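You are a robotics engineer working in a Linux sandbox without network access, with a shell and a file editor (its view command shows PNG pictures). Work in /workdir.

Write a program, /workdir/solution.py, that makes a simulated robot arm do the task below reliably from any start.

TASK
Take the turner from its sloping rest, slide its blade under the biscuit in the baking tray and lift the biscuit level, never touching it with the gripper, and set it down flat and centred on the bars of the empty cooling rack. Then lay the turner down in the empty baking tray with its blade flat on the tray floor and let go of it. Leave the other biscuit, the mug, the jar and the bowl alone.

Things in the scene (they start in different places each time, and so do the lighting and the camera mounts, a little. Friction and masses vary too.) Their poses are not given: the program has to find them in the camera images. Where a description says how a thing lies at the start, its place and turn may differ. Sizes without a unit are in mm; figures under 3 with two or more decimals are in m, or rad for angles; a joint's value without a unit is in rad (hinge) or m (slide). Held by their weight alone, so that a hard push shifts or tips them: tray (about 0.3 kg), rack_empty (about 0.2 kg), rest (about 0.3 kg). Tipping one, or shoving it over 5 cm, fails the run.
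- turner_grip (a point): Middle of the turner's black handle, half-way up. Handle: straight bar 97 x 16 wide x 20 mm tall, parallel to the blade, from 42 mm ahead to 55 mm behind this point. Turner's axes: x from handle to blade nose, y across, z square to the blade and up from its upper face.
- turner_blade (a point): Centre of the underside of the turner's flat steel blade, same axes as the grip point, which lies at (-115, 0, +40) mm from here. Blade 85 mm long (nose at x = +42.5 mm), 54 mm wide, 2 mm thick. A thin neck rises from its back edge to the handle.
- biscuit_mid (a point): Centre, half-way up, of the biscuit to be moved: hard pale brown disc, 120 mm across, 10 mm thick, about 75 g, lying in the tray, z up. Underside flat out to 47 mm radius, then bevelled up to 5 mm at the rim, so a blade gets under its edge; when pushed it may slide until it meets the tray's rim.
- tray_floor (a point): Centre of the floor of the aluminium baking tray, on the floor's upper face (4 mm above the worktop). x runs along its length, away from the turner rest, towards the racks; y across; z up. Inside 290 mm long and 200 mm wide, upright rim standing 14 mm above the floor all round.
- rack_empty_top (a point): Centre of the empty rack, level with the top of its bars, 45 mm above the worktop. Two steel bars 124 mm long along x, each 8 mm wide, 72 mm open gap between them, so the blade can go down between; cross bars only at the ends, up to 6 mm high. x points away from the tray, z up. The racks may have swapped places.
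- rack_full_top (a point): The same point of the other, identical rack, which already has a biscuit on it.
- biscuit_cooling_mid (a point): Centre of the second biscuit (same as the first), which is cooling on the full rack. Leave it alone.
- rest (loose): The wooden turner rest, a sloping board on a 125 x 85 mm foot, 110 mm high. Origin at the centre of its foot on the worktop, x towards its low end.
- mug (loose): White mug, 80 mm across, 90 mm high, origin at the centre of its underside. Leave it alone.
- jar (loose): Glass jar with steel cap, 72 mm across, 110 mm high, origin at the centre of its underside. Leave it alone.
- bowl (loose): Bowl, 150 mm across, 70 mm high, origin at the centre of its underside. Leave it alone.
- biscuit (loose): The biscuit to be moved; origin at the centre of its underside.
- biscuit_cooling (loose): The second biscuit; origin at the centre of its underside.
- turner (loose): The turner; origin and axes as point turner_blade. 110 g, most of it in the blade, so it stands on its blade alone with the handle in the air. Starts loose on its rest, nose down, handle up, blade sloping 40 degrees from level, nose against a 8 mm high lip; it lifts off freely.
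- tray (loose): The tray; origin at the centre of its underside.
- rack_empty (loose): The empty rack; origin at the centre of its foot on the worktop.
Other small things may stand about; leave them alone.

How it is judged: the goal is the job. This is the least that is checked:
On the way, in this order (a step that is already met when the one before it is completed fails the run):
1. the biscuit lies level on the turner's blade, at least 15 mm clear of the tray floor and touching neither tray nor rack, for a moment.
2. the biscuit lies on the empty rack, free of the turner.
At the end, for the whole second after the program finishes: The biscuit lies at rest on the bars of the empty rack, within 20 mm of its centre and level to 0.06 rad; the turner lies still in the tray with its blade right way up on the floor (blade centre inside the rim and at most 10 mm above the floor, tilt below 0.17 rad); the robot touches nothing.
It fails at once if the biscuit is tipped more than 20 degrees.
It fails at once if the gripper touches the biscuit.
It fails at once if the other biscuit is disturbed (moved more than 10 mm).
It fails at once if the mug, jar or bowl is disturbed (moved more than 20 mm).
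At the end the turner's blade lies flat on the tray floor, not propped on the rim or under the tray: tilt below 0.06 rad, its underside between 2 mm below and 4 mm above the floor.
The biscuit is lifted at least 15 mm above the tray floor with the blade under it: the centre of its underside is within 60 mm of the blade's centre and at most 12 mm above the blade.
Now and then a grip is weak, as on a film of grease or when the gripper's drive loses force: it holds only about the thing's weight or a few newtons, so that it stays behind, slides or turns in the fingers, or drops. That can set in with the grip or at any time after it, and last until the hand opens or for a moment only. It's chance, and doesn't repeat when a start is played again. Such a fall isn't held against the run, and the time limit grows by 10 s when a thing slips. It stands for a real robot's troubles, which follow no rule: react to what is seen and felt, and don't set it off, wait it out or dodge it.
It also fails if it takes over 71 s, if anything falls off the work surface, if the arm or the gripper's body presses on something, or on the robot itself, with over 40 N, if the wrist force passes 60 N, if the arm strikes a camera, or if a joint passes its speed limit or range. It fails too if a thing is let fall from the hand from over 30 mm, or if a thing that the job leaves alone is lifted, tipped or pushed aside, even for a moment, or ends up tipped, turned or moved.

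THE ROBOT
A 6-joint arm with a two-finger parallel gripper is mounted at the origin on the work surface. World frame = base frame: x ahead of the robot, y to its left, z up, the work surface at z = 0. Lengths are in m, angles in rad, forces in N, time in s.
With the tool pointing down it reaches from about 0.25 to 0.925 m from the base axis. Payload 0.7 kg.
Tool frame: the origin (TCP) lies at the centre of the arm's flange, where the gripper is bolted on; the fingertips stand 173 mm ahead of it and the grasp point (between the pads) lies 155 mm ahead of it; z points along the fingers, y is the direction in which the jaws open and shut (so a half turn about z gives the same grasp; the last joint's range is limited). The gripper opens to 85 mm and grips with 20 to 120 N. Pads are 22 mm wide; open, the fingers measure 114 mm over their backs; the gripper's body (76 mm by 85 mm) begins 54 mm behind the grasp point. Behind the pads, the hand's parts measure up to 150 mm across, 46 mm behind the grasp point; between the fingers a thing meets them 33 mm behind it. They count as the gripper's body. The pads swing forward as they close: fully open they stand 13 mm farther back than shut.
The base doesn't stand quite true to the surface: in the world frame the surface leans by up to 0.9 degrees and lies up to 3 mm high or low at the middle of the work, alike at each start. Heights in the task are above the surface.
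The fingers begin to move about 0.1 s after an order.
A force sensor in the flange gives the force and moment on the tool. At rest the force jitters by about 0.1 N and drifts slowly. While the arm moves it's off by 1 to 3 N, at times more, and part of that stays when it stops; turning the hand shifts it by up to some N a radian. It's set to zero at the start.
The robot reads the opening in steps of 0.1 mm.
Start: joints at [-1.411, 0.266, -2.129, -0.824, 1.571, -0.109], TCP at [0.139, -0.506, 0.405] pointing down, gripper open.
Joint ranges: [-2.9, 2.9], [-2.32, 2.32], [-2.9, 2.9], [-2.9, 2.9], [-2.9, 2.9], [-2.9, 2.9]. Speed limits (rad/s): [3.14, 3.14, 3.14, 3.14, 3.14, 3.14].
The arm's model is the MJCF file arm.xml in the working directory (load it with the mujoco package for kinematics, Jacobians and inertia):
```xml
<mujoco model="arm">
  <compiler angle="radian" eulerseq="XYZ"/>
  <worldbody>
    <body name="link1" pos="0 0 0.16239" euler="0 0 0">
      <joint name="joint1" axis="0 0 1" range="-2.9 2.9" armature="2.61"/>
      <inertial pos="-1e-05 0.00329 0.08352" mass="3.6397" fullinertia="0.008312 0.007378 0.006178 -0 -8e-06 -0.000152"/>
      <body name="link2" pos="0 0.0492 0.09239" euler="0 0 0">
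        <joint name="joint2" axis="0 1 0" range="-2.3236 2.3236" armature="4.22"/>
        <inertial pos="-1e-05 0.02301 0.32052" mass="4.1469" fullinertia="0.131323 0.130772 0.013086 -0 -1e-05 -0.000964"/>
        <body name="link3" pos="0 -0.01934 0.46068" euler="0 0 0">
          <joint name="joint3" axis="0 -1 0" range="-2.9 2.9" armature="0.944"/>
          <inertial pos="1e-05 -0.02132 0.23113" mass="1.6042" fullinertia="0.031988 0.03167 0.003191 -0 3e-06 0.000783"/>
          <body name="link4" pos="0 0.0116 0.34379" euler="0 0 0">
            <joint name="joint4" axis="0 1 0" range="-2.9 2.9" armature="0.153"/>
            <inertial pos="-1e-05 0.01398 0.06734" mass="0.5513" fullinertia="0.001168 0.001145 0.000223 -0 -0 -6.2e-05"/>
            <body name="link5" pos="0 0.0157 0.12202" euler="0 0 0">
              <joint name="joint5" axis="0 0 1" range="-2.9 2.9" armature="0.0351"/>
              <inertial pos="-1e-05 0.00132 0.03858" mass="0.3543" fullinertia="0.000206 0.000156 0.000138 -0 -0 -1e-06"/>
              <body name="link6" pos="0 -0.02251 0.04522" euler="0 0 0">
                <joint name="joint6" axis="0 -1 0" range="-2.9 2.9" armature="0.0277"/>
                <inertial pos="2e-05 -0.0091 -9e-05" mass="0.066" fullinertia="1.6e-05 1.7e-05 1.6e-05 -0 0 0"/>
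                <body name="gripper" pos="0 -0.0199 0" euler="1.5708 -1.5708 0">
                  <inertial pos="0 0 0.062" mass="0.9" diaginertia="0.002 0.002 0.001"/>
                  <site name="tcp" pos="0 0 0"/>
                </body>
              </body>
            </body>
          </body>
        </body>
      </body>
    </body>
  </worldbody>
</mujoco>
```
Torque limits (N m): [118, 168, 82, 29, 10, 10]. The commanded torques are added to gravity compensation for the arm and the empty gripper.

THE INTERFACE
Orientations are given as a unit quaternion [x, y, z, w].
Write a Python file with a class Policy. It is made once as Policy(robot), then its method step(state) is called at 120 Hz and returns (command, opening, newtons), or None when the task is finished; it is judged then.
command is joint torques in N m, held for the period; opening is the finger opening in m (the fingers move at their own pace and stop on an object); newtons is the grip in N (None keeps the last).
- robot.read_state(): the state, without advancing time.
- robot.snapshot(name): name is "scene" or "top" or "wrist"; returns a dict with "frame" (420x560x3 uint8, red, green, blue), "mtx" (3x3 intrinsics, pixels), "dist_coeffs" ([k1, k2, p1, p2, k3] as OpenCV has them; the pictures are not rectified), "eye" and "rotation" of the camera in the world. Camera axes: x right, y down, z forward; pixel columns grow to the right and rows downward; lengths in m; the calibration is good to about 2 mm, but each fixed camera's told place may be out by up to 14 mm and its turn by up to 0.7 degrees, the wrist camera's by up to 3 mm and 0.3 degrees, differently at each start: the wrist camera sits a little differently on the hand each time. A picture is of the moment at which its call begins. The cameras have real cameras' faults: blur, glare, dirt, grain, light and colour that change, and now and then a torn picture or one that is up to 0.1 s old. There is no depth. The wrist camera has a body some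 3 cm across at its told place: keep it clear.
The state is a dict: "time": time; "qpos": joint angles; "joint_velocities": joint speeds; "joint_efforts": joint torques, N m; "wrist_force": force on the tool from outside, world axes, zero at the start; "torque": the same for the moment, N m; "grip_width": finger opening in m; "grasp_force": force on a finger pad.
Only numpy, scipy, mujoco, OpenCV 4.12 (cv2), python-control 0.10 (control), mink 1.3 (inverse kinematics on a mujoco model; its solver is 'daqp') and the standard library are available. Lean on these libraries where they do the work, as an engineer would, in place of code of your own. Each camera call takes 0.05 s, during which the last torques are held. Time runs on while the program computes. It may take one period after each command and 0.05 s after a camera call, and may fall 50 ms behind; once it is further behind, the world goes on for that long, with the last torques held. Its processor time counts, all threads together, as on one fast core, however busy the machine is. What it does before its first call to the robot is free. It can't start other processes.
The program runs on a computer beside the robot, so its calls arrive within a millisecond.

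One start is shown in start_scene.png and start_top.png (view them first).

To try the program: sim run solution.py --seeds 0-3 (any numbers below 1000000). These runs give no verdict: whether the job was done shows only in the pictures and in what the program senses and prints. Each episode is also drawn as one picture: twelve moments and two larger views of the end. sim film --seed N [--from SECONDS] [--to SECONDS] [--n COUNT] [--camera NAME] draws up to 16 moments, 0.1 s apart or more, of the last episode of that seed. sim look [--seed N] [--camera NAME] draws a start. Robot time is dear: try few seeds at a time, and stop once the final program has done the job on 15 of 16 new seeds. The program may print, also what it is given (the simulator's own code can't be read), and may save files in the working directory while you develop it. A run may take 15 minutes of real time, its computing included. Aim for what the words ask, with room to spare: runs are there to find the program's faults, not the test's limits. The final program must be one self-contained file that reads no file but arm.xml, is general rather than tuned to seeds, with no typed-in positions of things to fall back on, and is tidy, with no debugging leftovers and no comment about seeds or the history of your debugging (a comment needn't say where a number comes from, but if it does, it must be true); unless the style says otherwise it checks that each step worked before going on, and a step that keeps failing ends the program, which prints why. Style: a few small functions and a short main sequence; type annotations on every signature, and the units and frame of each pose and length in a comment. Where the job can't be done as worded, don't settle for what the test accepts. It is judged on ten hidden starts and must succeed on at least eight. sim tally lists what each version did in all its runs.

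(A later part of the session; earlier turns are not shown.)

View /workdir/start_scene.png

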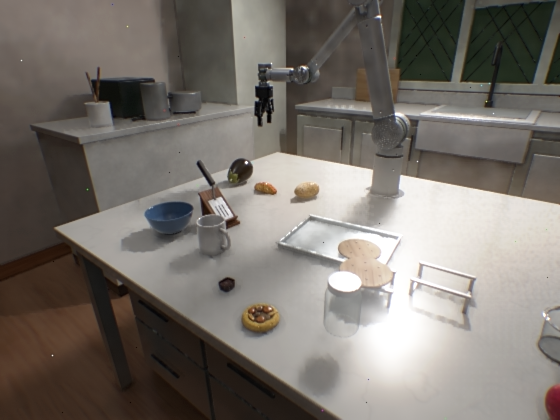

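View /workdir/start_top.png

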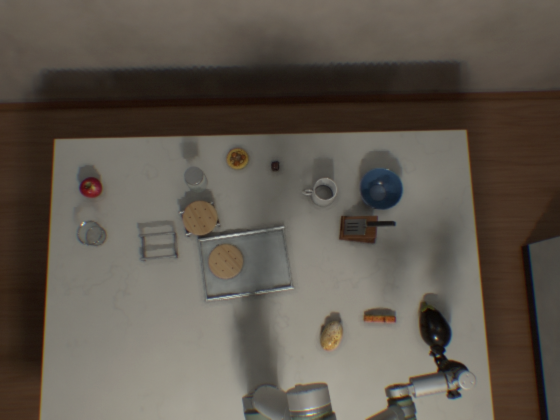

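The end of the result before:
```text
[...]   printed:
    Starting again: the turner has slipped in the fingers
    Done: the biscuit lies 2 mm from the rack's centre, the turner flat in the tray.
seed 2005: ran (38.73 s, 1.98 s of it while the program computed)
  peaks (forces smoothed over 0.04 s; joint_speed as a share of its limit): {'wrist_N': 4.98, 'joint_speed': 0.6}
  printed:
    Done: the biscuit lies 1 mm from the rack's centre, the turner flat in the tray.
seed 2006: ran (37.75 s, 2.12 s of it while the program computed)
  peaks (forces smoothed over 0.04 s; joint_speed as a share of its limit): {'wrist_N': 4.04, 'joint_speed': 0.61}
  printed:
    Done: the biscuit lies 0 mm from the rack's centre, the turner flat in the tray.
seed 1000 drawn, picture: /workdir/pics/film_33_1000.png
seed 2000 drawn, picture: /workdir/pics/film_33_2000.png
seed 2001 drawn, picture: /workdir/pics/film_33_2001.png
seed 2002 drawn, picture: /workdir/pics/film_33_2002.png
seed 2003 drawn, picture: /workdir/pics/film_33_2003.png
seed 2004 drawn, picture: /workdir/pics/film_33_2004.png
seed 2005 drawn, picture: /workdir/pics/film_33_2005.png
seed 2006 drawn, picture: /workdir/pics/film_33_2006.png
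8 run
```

```bash
cd /workdir; cat > dev/verify.py <<'E'
import sys,glob,subprocess,cv2,numpy as np
rows=[]
for s in sys.argv[1:]:
    f=max(glob.glob(f'pics/film_*_{s}.png'),key=lambda x:int(x.split('_')[1]));im=cv2.imread(f)
    p=subprocess.run(['sim','look','--seed',s,'--camera','top'],capture_output=True,text=True).stdout.split()[-1]
    top=cv2.resize(im[675:,600:],(560,420),interpolation=cv2.INTER_AREA);st=cv2.imread(p)
    def n(x):
        g=cv2.GaussianBlur(x.mean(2).astype(np.float32),(0,0),.7);return np.clip(g/(cv2.GaussianBlur(g,(0,0),25)+5)*170,0,255).astype(np.uint8)
    o=np.dstack([n(top),n(top),n(st)]);c=lambda x:cv2.resize(x[125:360,60:480],(546,306))
    r=np.hstack([cv2.resize(im[675:,:600],(408,306)),cv2.resize(im[450:675,900:],(408,306)),c(top),c(o)]);cv2.putText(r,s,(5,40),0,.8,(0,0,255),2);rows.append(r)
cv2.imwrite('m.png',np.vstack(rows[:4]));cv2.imwrite('p.png',np.vstack(rows[4:]))
E
python dev/verify.py 1000 2000 2001 2002 2003 2004 2005 2006
```

View /workdir/m.png

View /workdir/p.png

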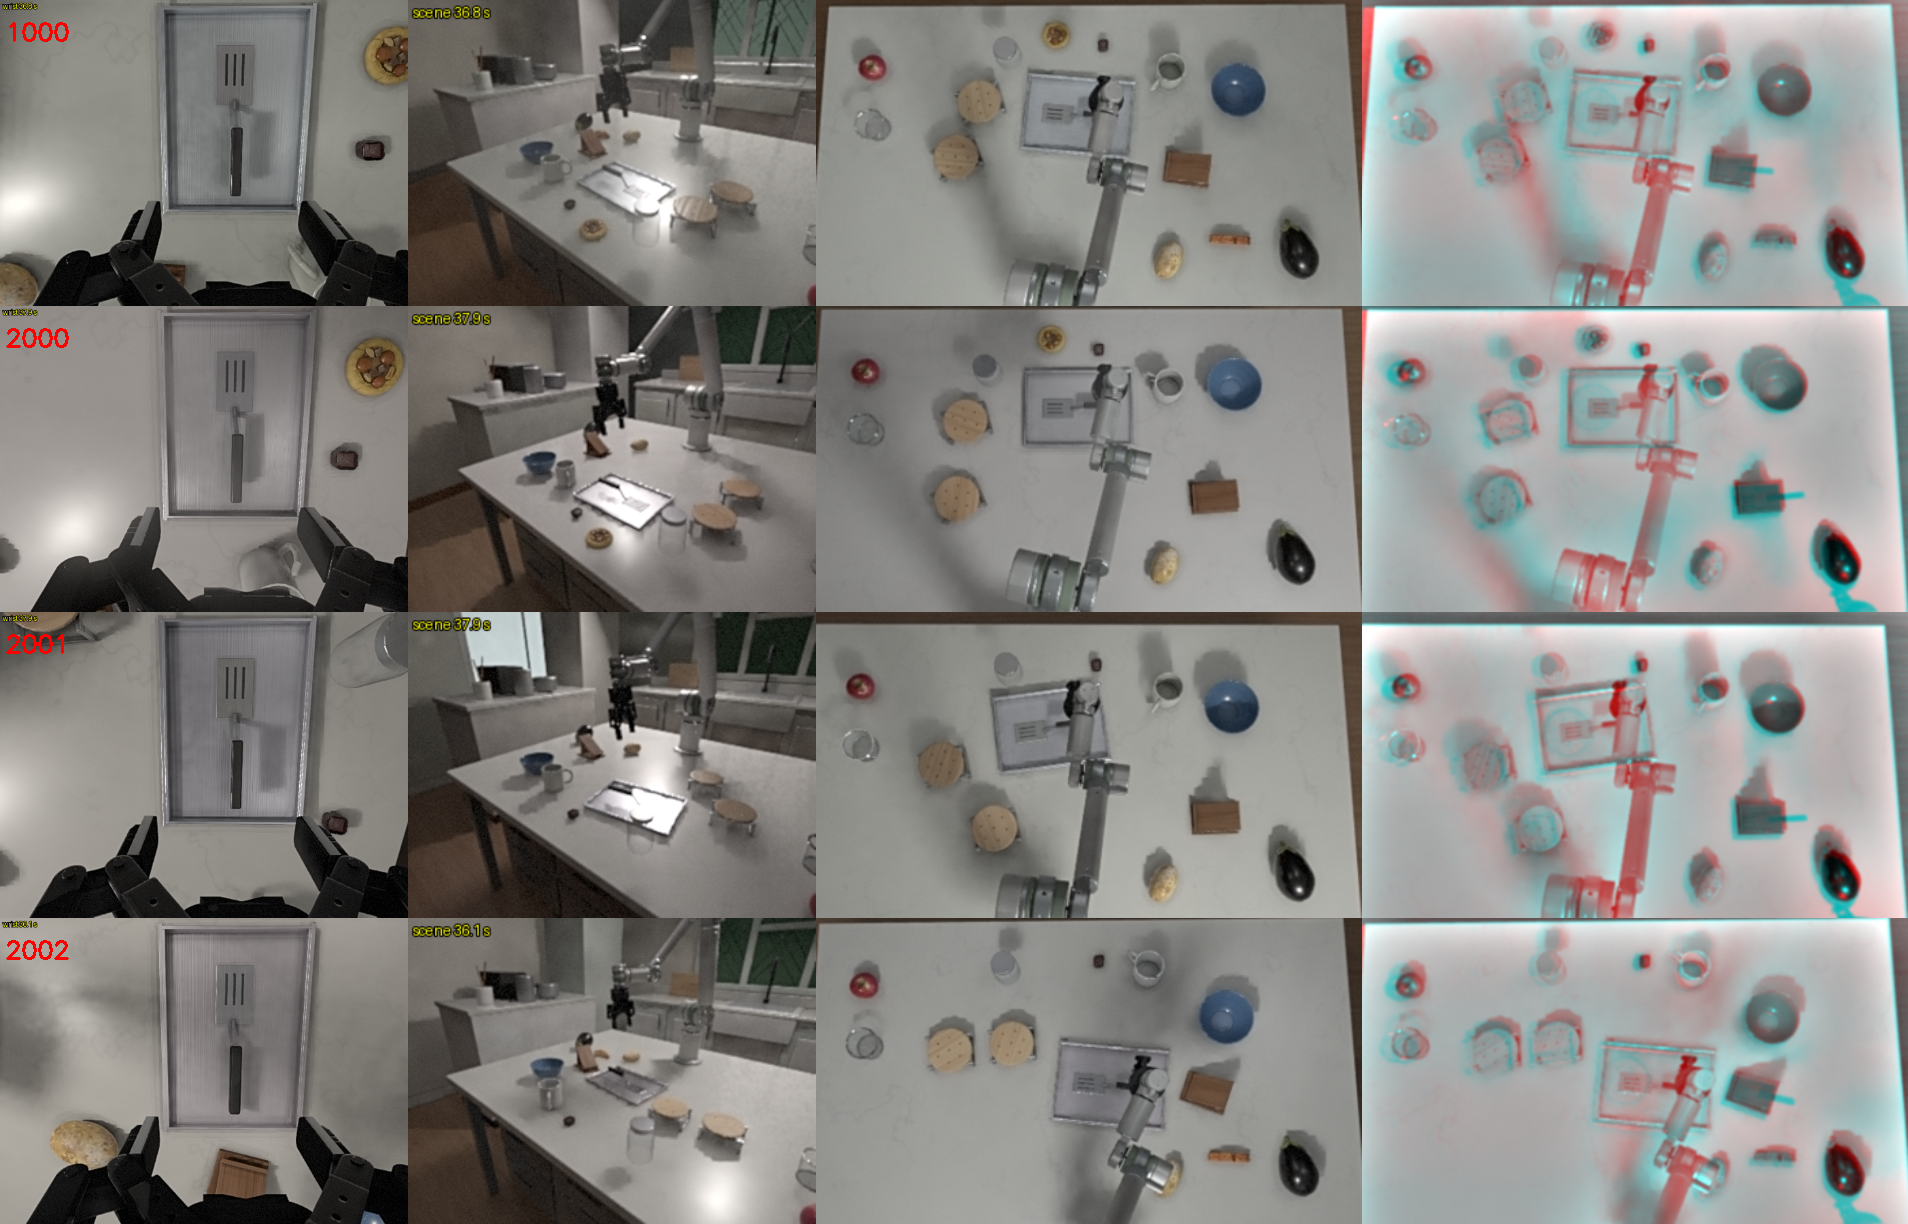

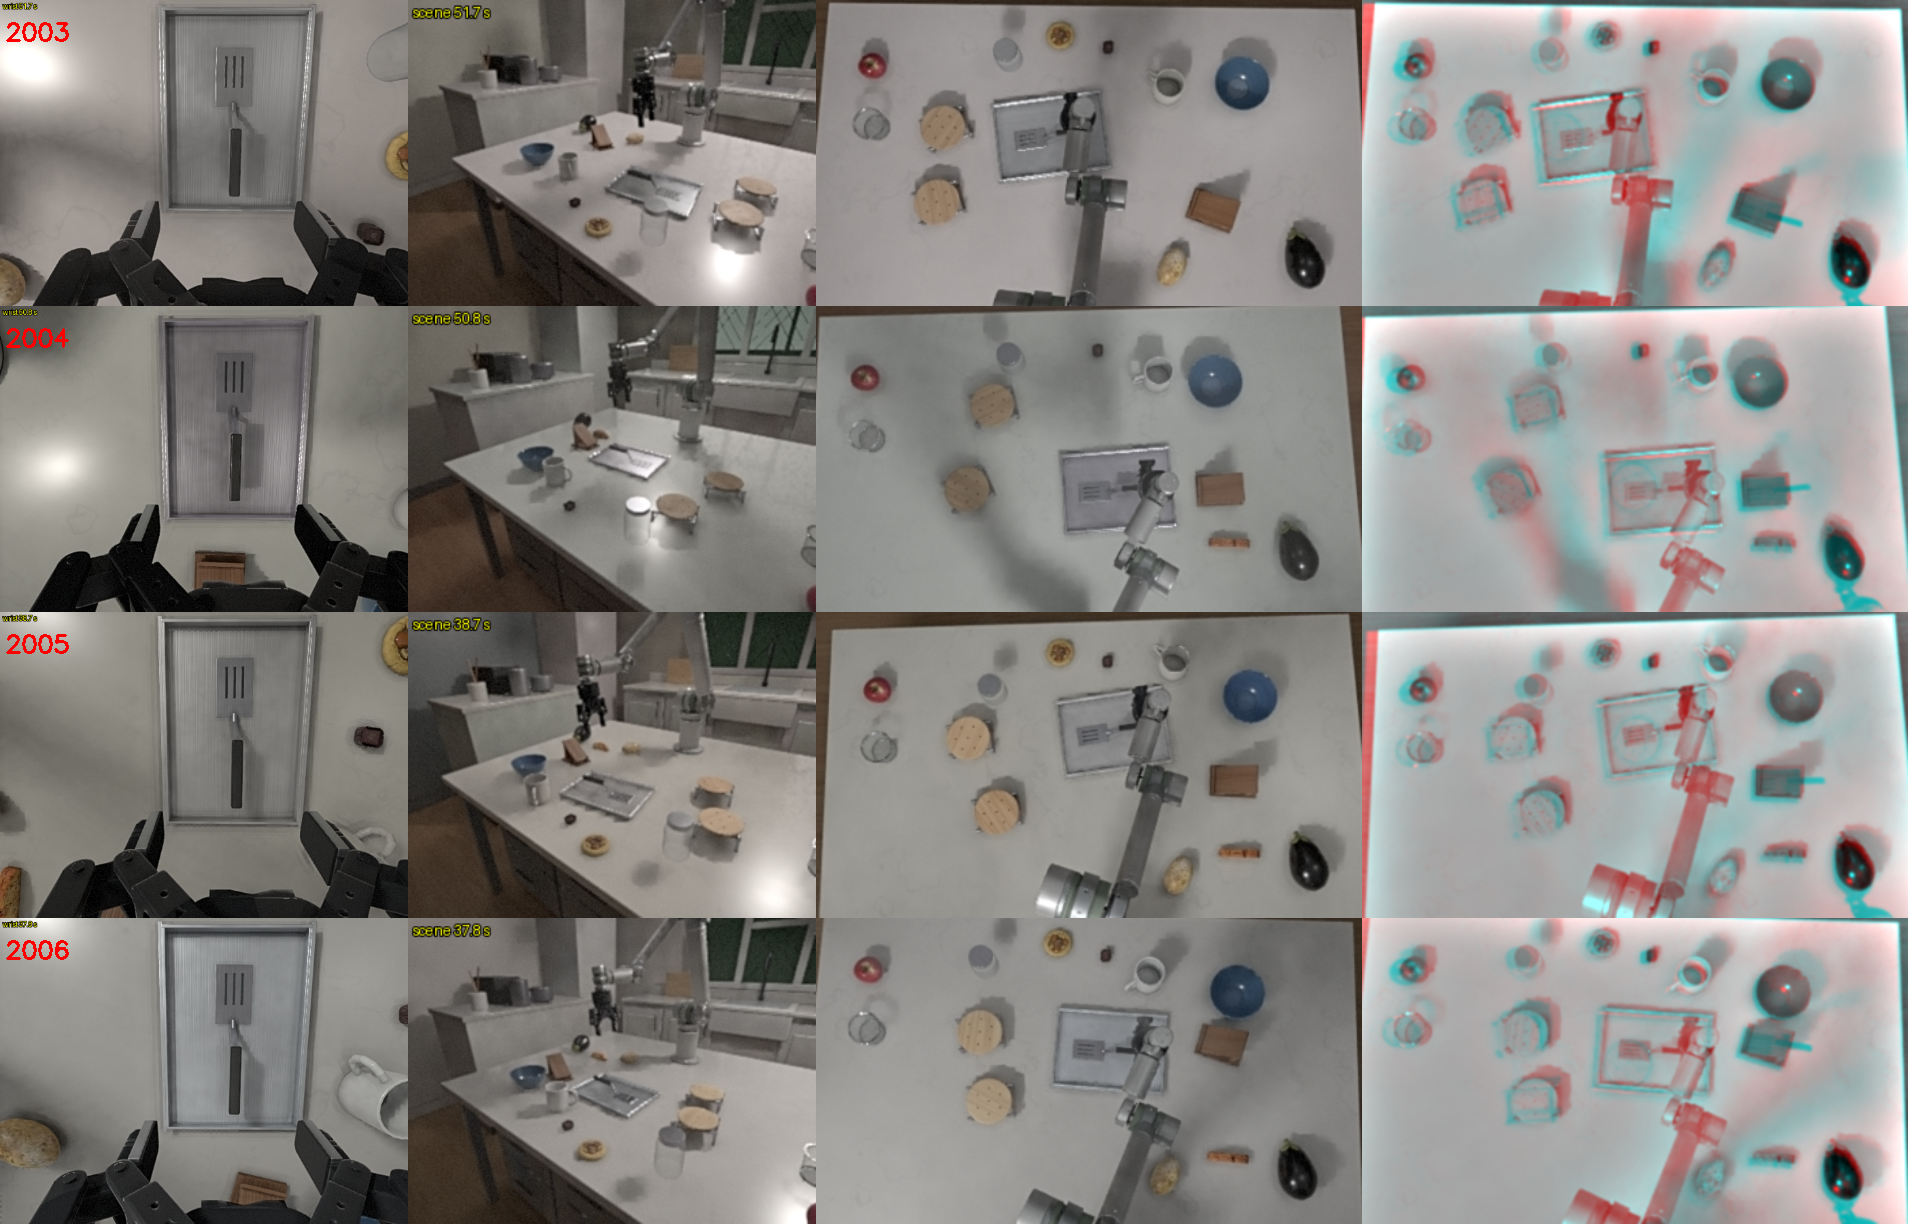

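```bash
cd /workdir; sim run solution.py --seeds 2007-2011 | grep -v drawn; sim run solution.py --seeds 2012-2015 | grep -v drawn
```

```text
seed 2007: ran (37.9 s, 1.68 s of it while the program computed)
  peaks (forces smoothed over 0.04 s; joint_speed as a share of its limit): {'wrist_N': 4.27, 'joint_speed': 0.53}
  printed:
    Done: the biscuit lies 1 mm from the rack's centre, the turner flat in the tray.
seed 2008: ran (38.51 s, 1.75 s of it while the program computed)
  peaks (forces smoothed over 0.04 s; joint_speed as a share of its limit): {'wrist_N': 7.14, 'joint_speed': 0.61}
  printed:
    Done: the biscuit lies 1 mm from the rack's centre, the turner flat in the tray.
seed 2009: ran (37.53 s, 1.64 s of it while the program computed)
  peaks (forces smoothed over 0.04 s; joint_speed as a share of its limit): {'wrist_N': 6.61, 'joint_speed': 0.56}
  printed:
    Done: the biscuit lies 2 mm from the rack's centre, the turner flat in the tray.
seed 2010: ran (37.79 s, 1.73 s of it while the program computed)
  peaks (forces smoothed over 0.04 s; joint_speed as a share of its limit): {'wrist_N': 5.69, 'joint_speed': 0.59}
  printed:
    Done: the biscuit lies 1 mm from the rack's centre, the turner flat in the tray.
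seed 2011: ran (37.28 s, 1.71 s of it while the program computed)
  peaks (forces smoothed over 0.04 s; joint_speed as a share of its limit): {'wrist_N': 7.21, 'joint_speed': 0.7}
  printed:
    Done: the biscuit lies 1 mm from the rack's centre, the turner flat in the tray.
5 run
seed 2012: ran (37.44 s, 1.72 s of it while the program computed)
  peaks (forces smoothed over 0.04 s; joint_speed as a share of its limit): {'wrist_N': 6.69, 'joint_speed': 0.59}
  printed:
    Done: the biscuit lies 1 mm from the rack's centre, the turner flat in the tray.
seed 2013: ran (36.76 s, 1.99 s of it while the program computed)
  peaks (forces smoothed over 0.04 s; joint_speed as a share of its limit): {'wrist_N': 7.02, 'joint_speed': 0.7}
  printed:
    Done: the biscuit lies 1 mm from the rack's centre, the turner flat in the tray.
seed 2014: ran (46.29 s, 2.08 s of it while the program computed)
  peaks (forces smoothed over 0.04 s; joint_speed as a share of its limit): {'wrist_N': 7.83, 'joint_speed': 0.64}
  printed:
    Starting again: the grip has gone weak
    Done: the biscuit lies 1 mm from the rack's centre, the turner flat in the tray.
seed 2015: ran (37.87 s, 1.87 s of it while the program computed)
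  peaks (forces smoothed over 0.04 s; joint_speed as a share of its limit): {'wrist_N': 4.02, 'joint_speed': 0.7}
  printed:
    Done: the biscuit lies 2 mm from the rack's centre, the turner flat in the tray.
4 run
```

```bash
cd /workdir; sed -i 's/rows\[:4\]/rows[:5]/;s/rows\[4:\]/rows[5:]/' dev/verify.py; python dev/verify.py $(seq 2007 2015); sim film --seed 2003 --from 10 --to 32 --n 16 --camera wrist; sim film --seed 2004 --from 10 --to 32 --n 16 --camera wrist; sim tally | tail -25; python -m pyflakes solution.py; grep -n -i "seed\|debug" solution.py; wc -l solution.py
```

View /workdir/m.png

View /workdir/p.png

```text
picture: /workdir/pics/part_5_2003.png
picture: /workdir/pics/part_6_2004.png
versions 1-5: 8 runs
version 6, dev/logged.py: 4 runs, on seeds 4,14,24,30; peak wrist force 19 N, highest fall 1 mm, largest shift of a thing to be left alone 5 mm
version 7, dev/inj_5.py: 1 runs, on seeds 5; peak wrist force 6 N, highest fall 2 mm, largest shift of a thing to be left alone 0 mm
version 8, dev/inj_3.py: 1 runs, on seeds 3; peak wrist force 5 N, highest fall 1 mm, largest shift of a thing to be left alone 0 mm
version 9, dev/inj_2.py: 1 runs, on seeds 2; peak wrist force 8 N, highest fall 1 mm, largest shift of a thing to be left alone 15 mm
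version 10, dev/inj_6.py: 1 runs, on seeds 6; peak wrist force 7 N, highest fall 1 mm, largest shift of a thing to be left alone 1 mm
version 11, dev/inj_7.py: 1 runs, on seeds 7; peak wrist force 7 N, highest fall 87 mm, largest shift of a thing to be left alone 1 mm
version 12, dev/inj_8.py: 1 runs, on seeds 8; peak wrist force 9 N, highest fall 6 mm, largest shift of a thing to be left alone 1 mm
version 13, dev/inj_10.py: 1 runs, on seeds 10; peak wrist force 2 N, highest fall 130 mm, largest shift of a thing to be left alone 1 mm
version 14, dev/inj_9.py: 1 runs, on seeds 9; peak wrist force 6 N, highest fall 1 mm, largest shift of a thing to be left alone 1 mm
version 15, solution.py: 4 runs, on seeds 1000-1003; peak wrist force 10 N, highest fall 1 mm, largest shift of a thing to be left alone 9 mm
version 16, dev/logged.py: 1 runs, on seeds 1000; peak wrist force 9 N, highest fall 0 mm, largest shift of a thing to be left alone 16 mm
version 17, solution.py as it stands: 17 runs, on seeds 1000,2000-2015; peak wrist force 9 N, highest fall 1 mm, largest shift of a thing to be left alone 2 mm
883 solution.py
```

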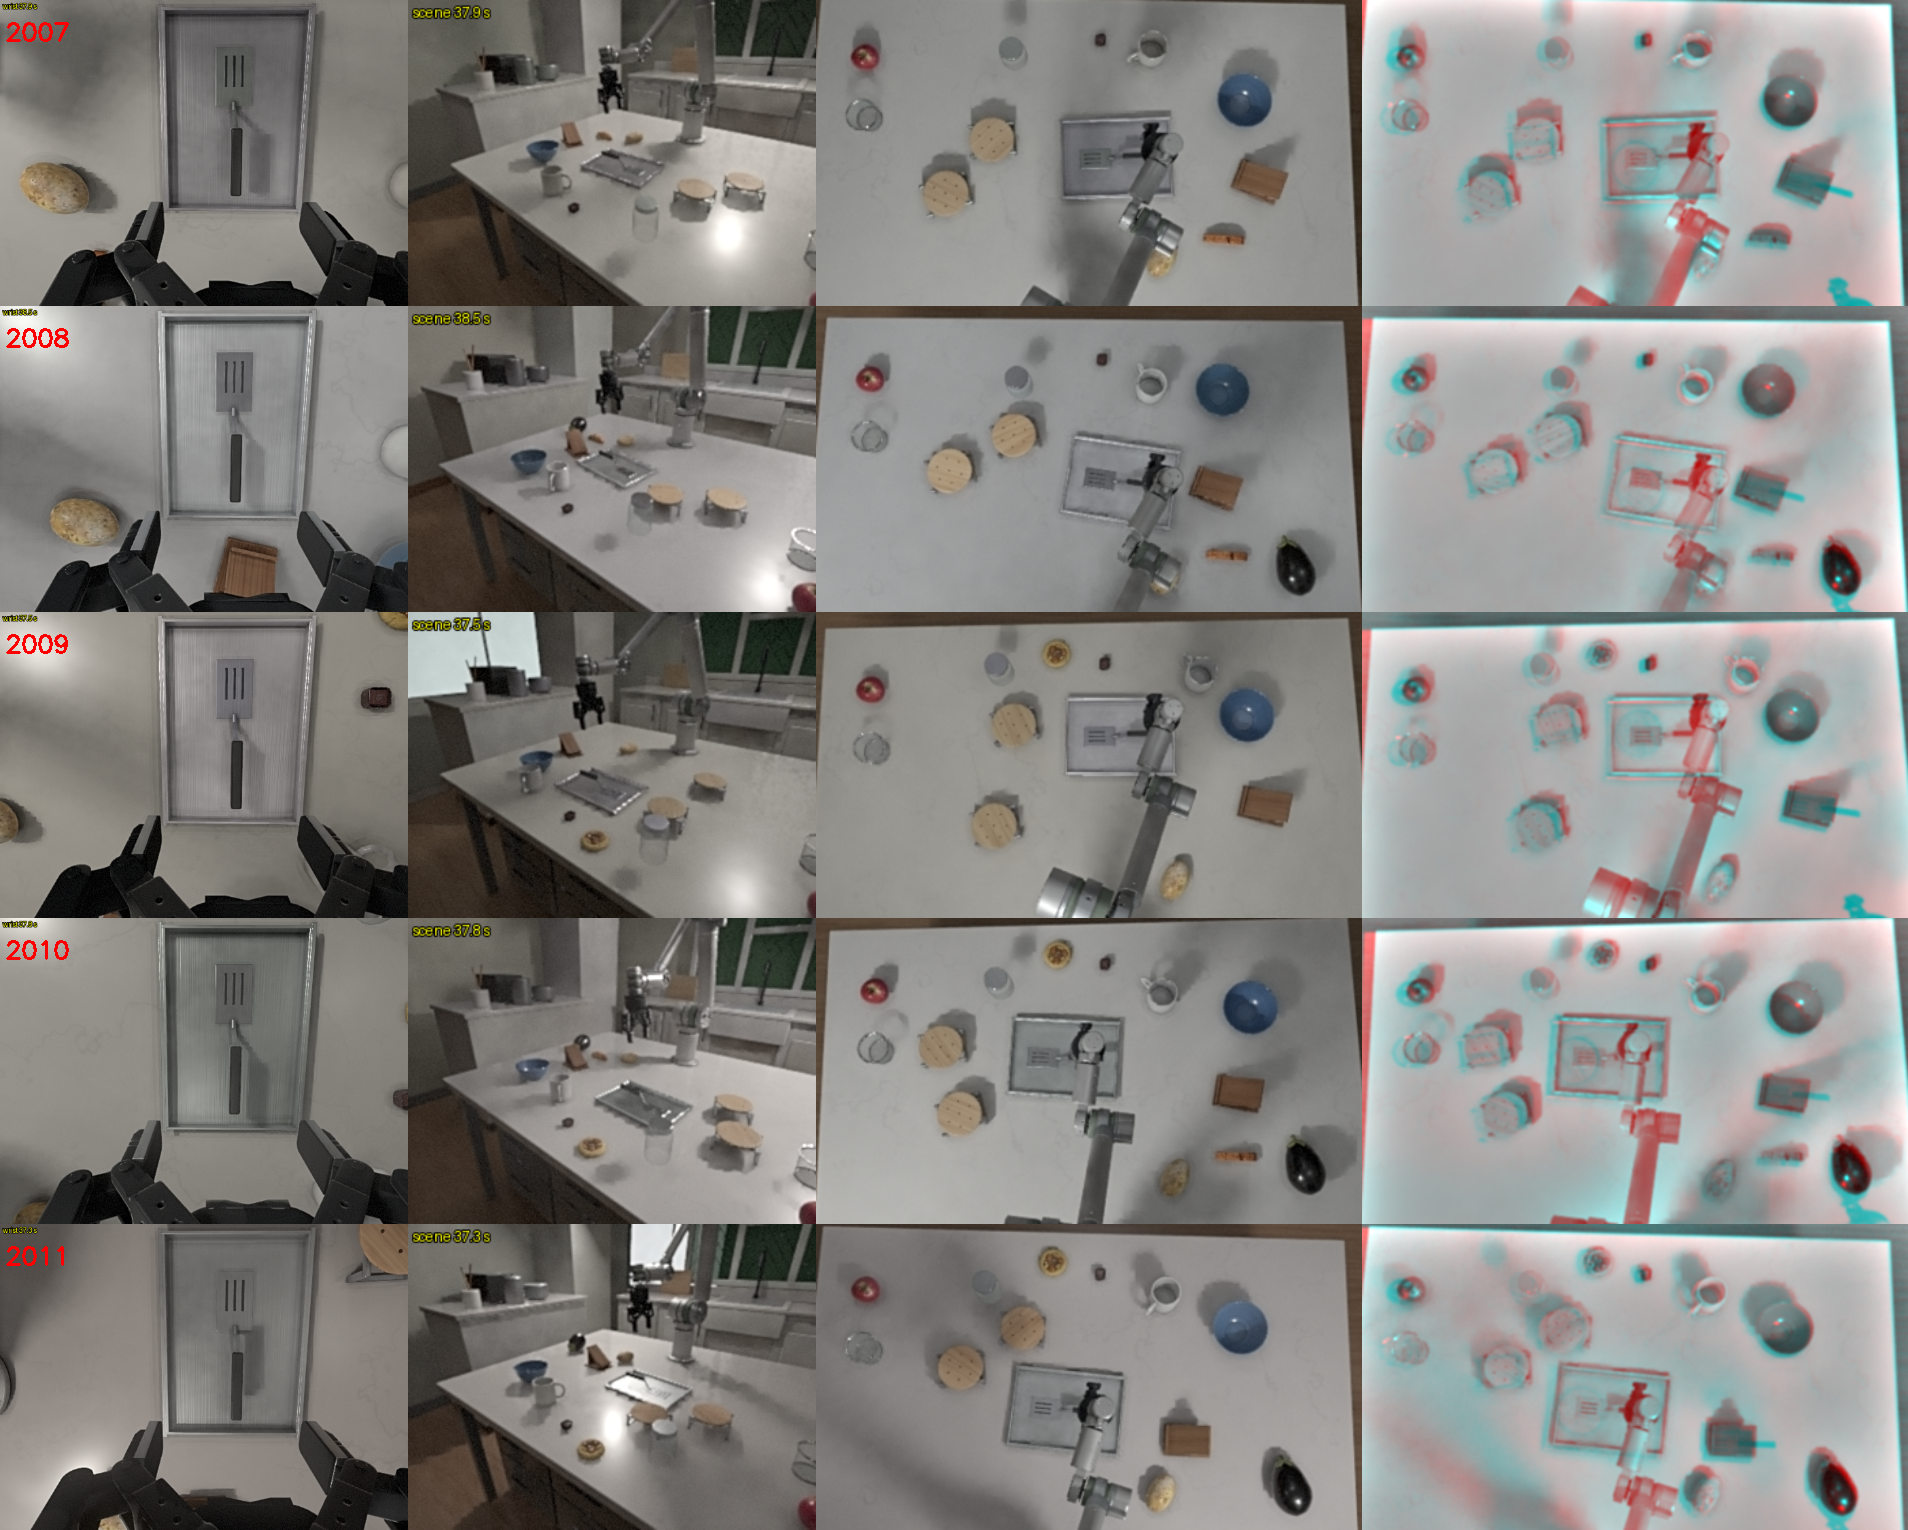

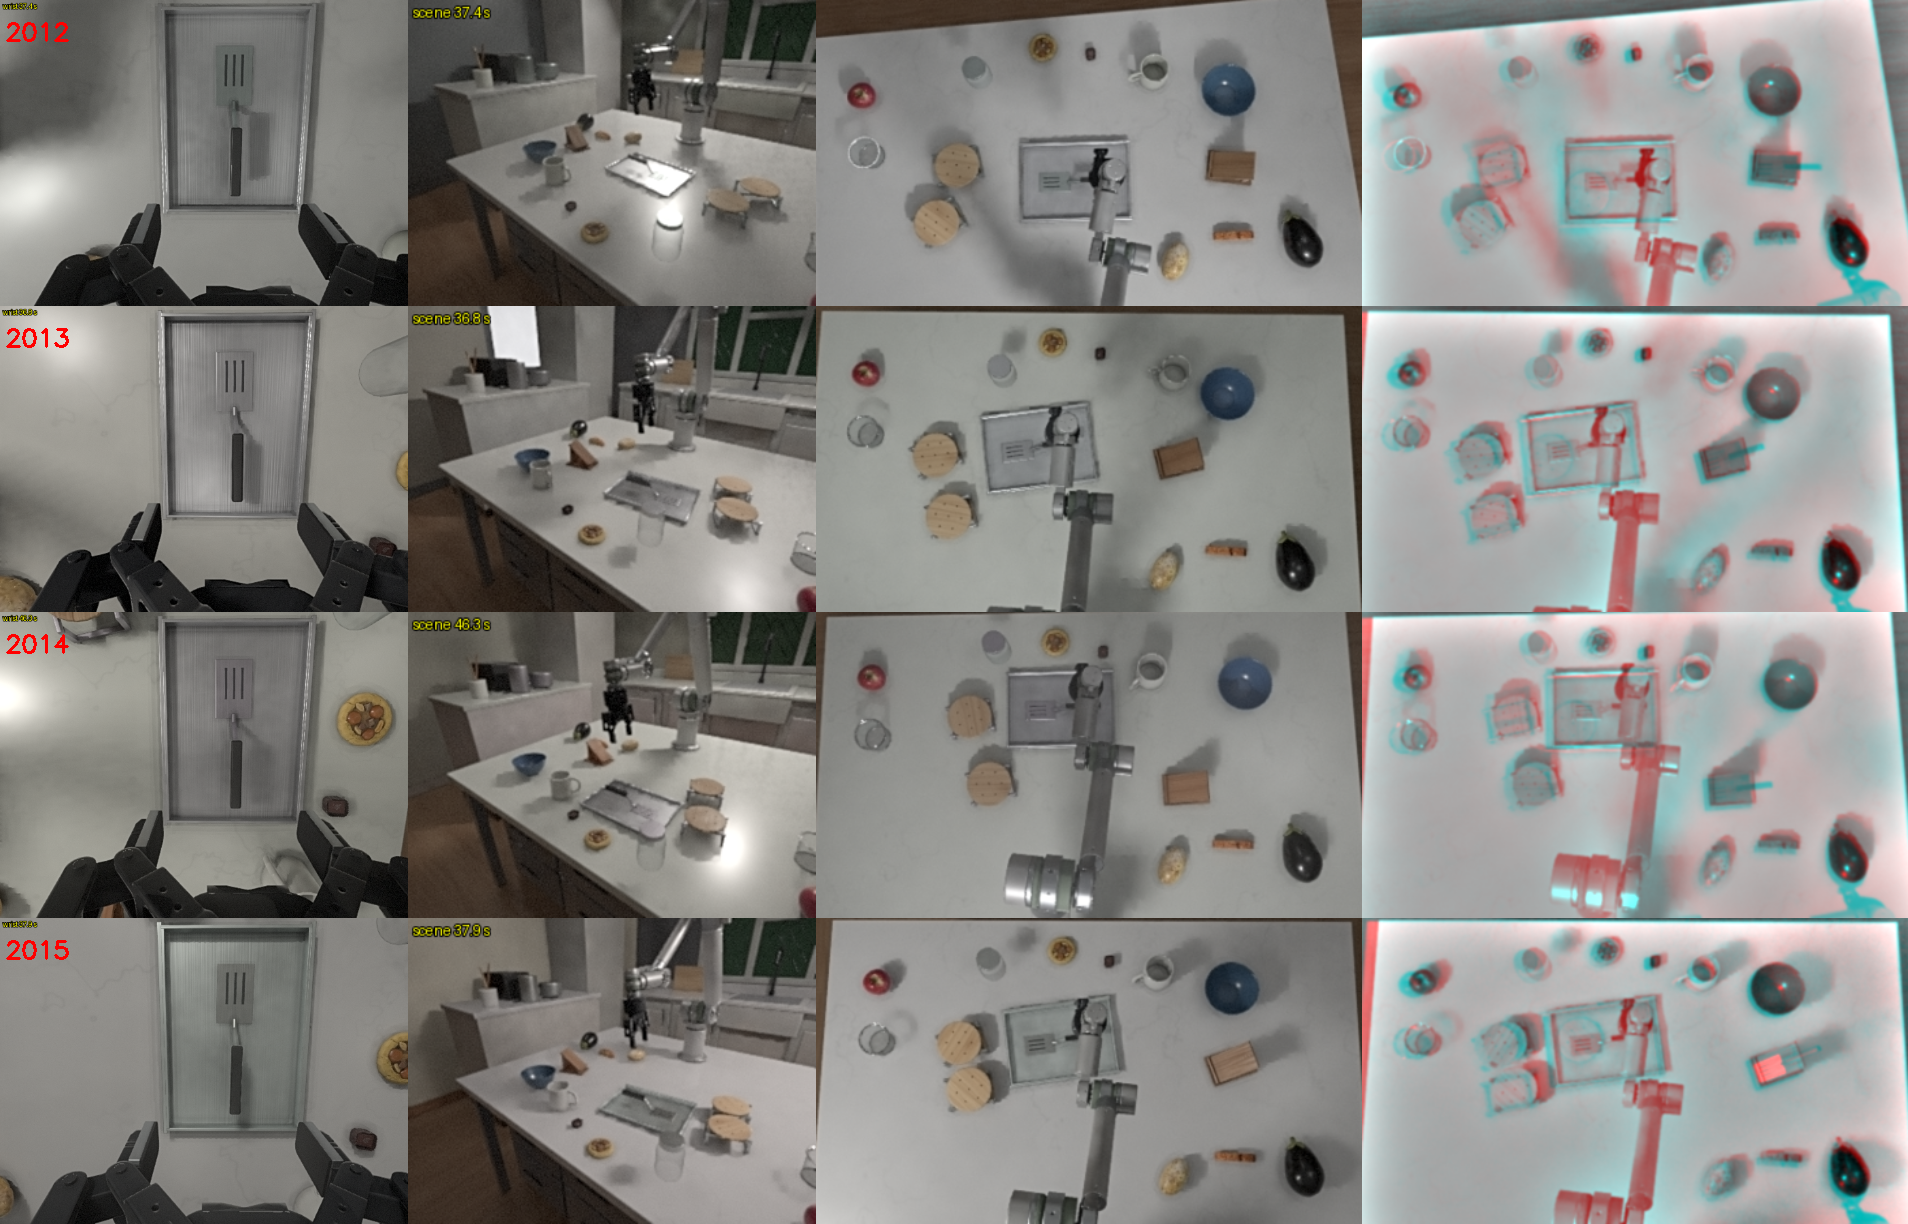

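View /workdir/pics/part_5_2003.png

View /workdir/pics/part_6_2004.png

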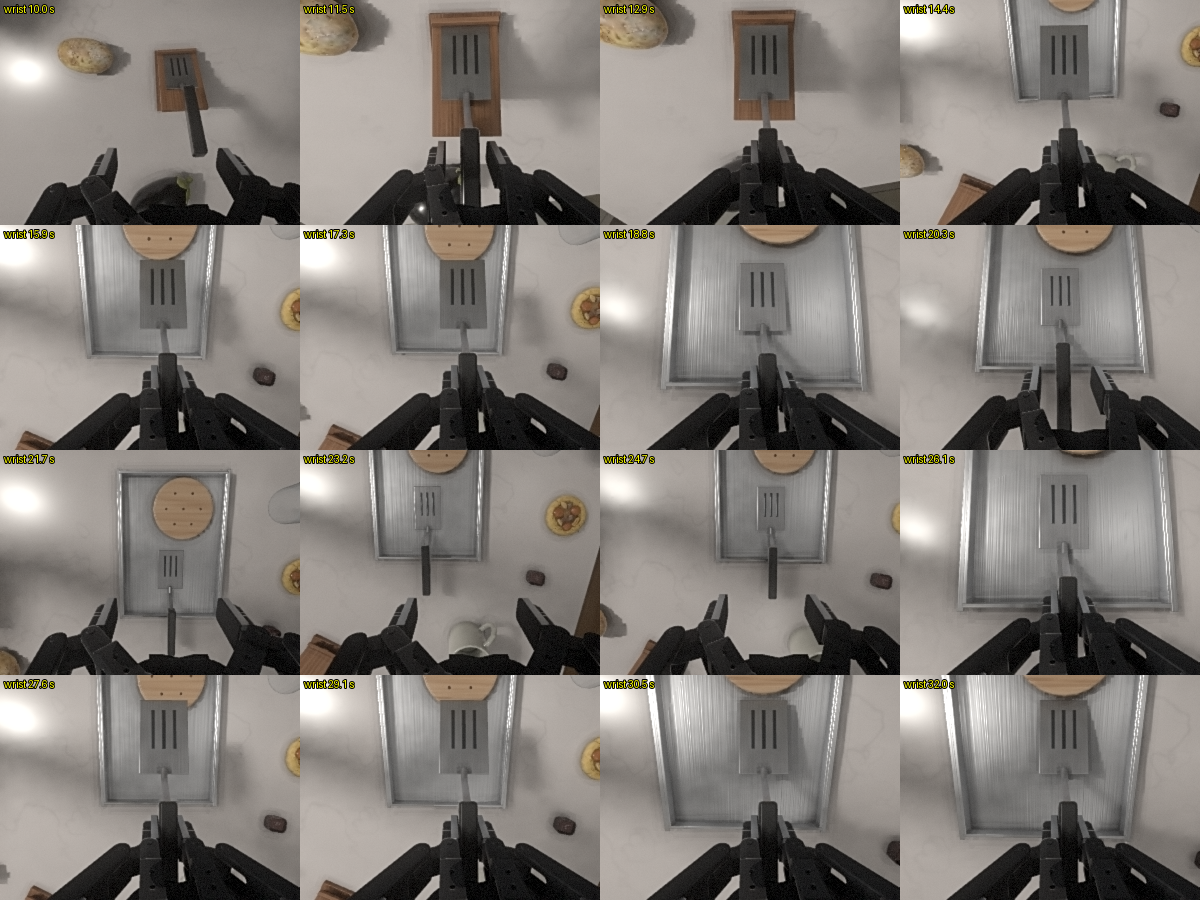

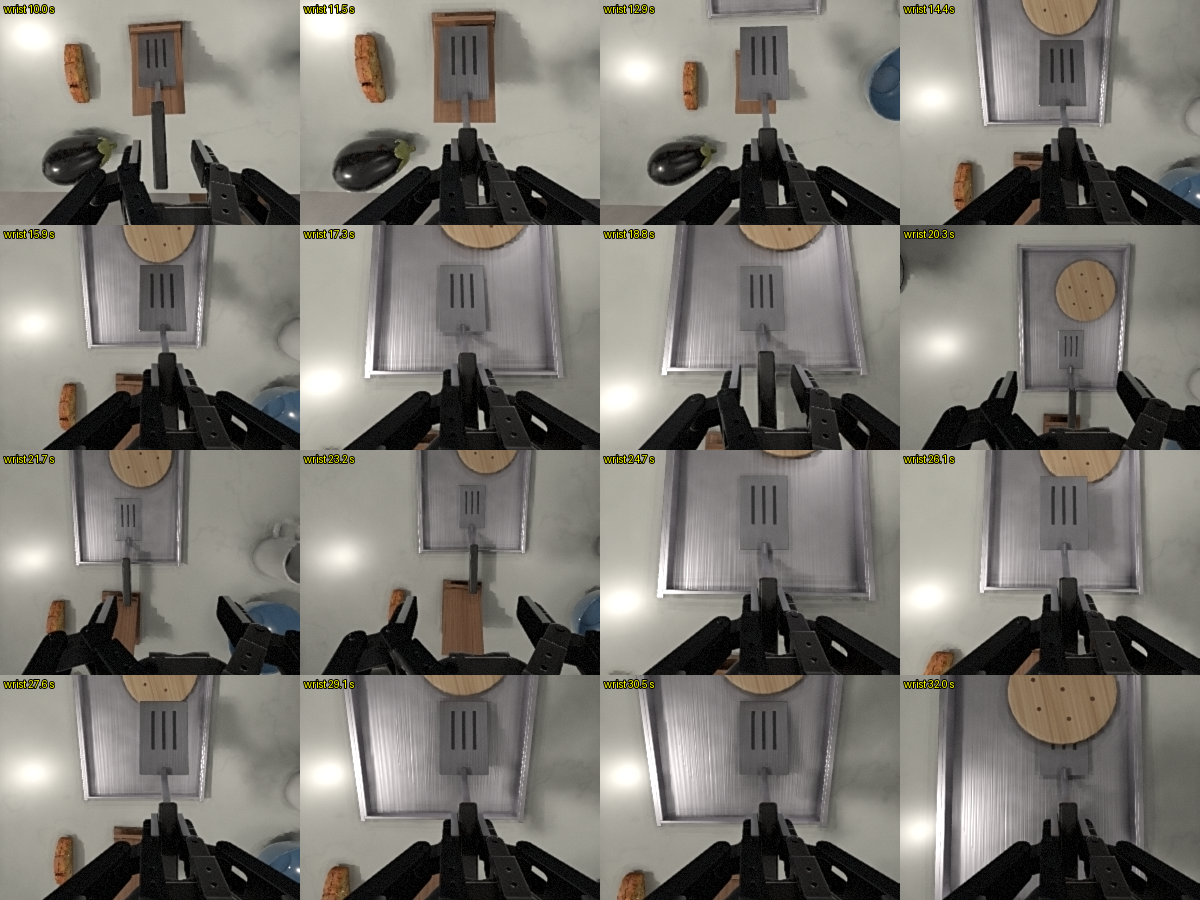

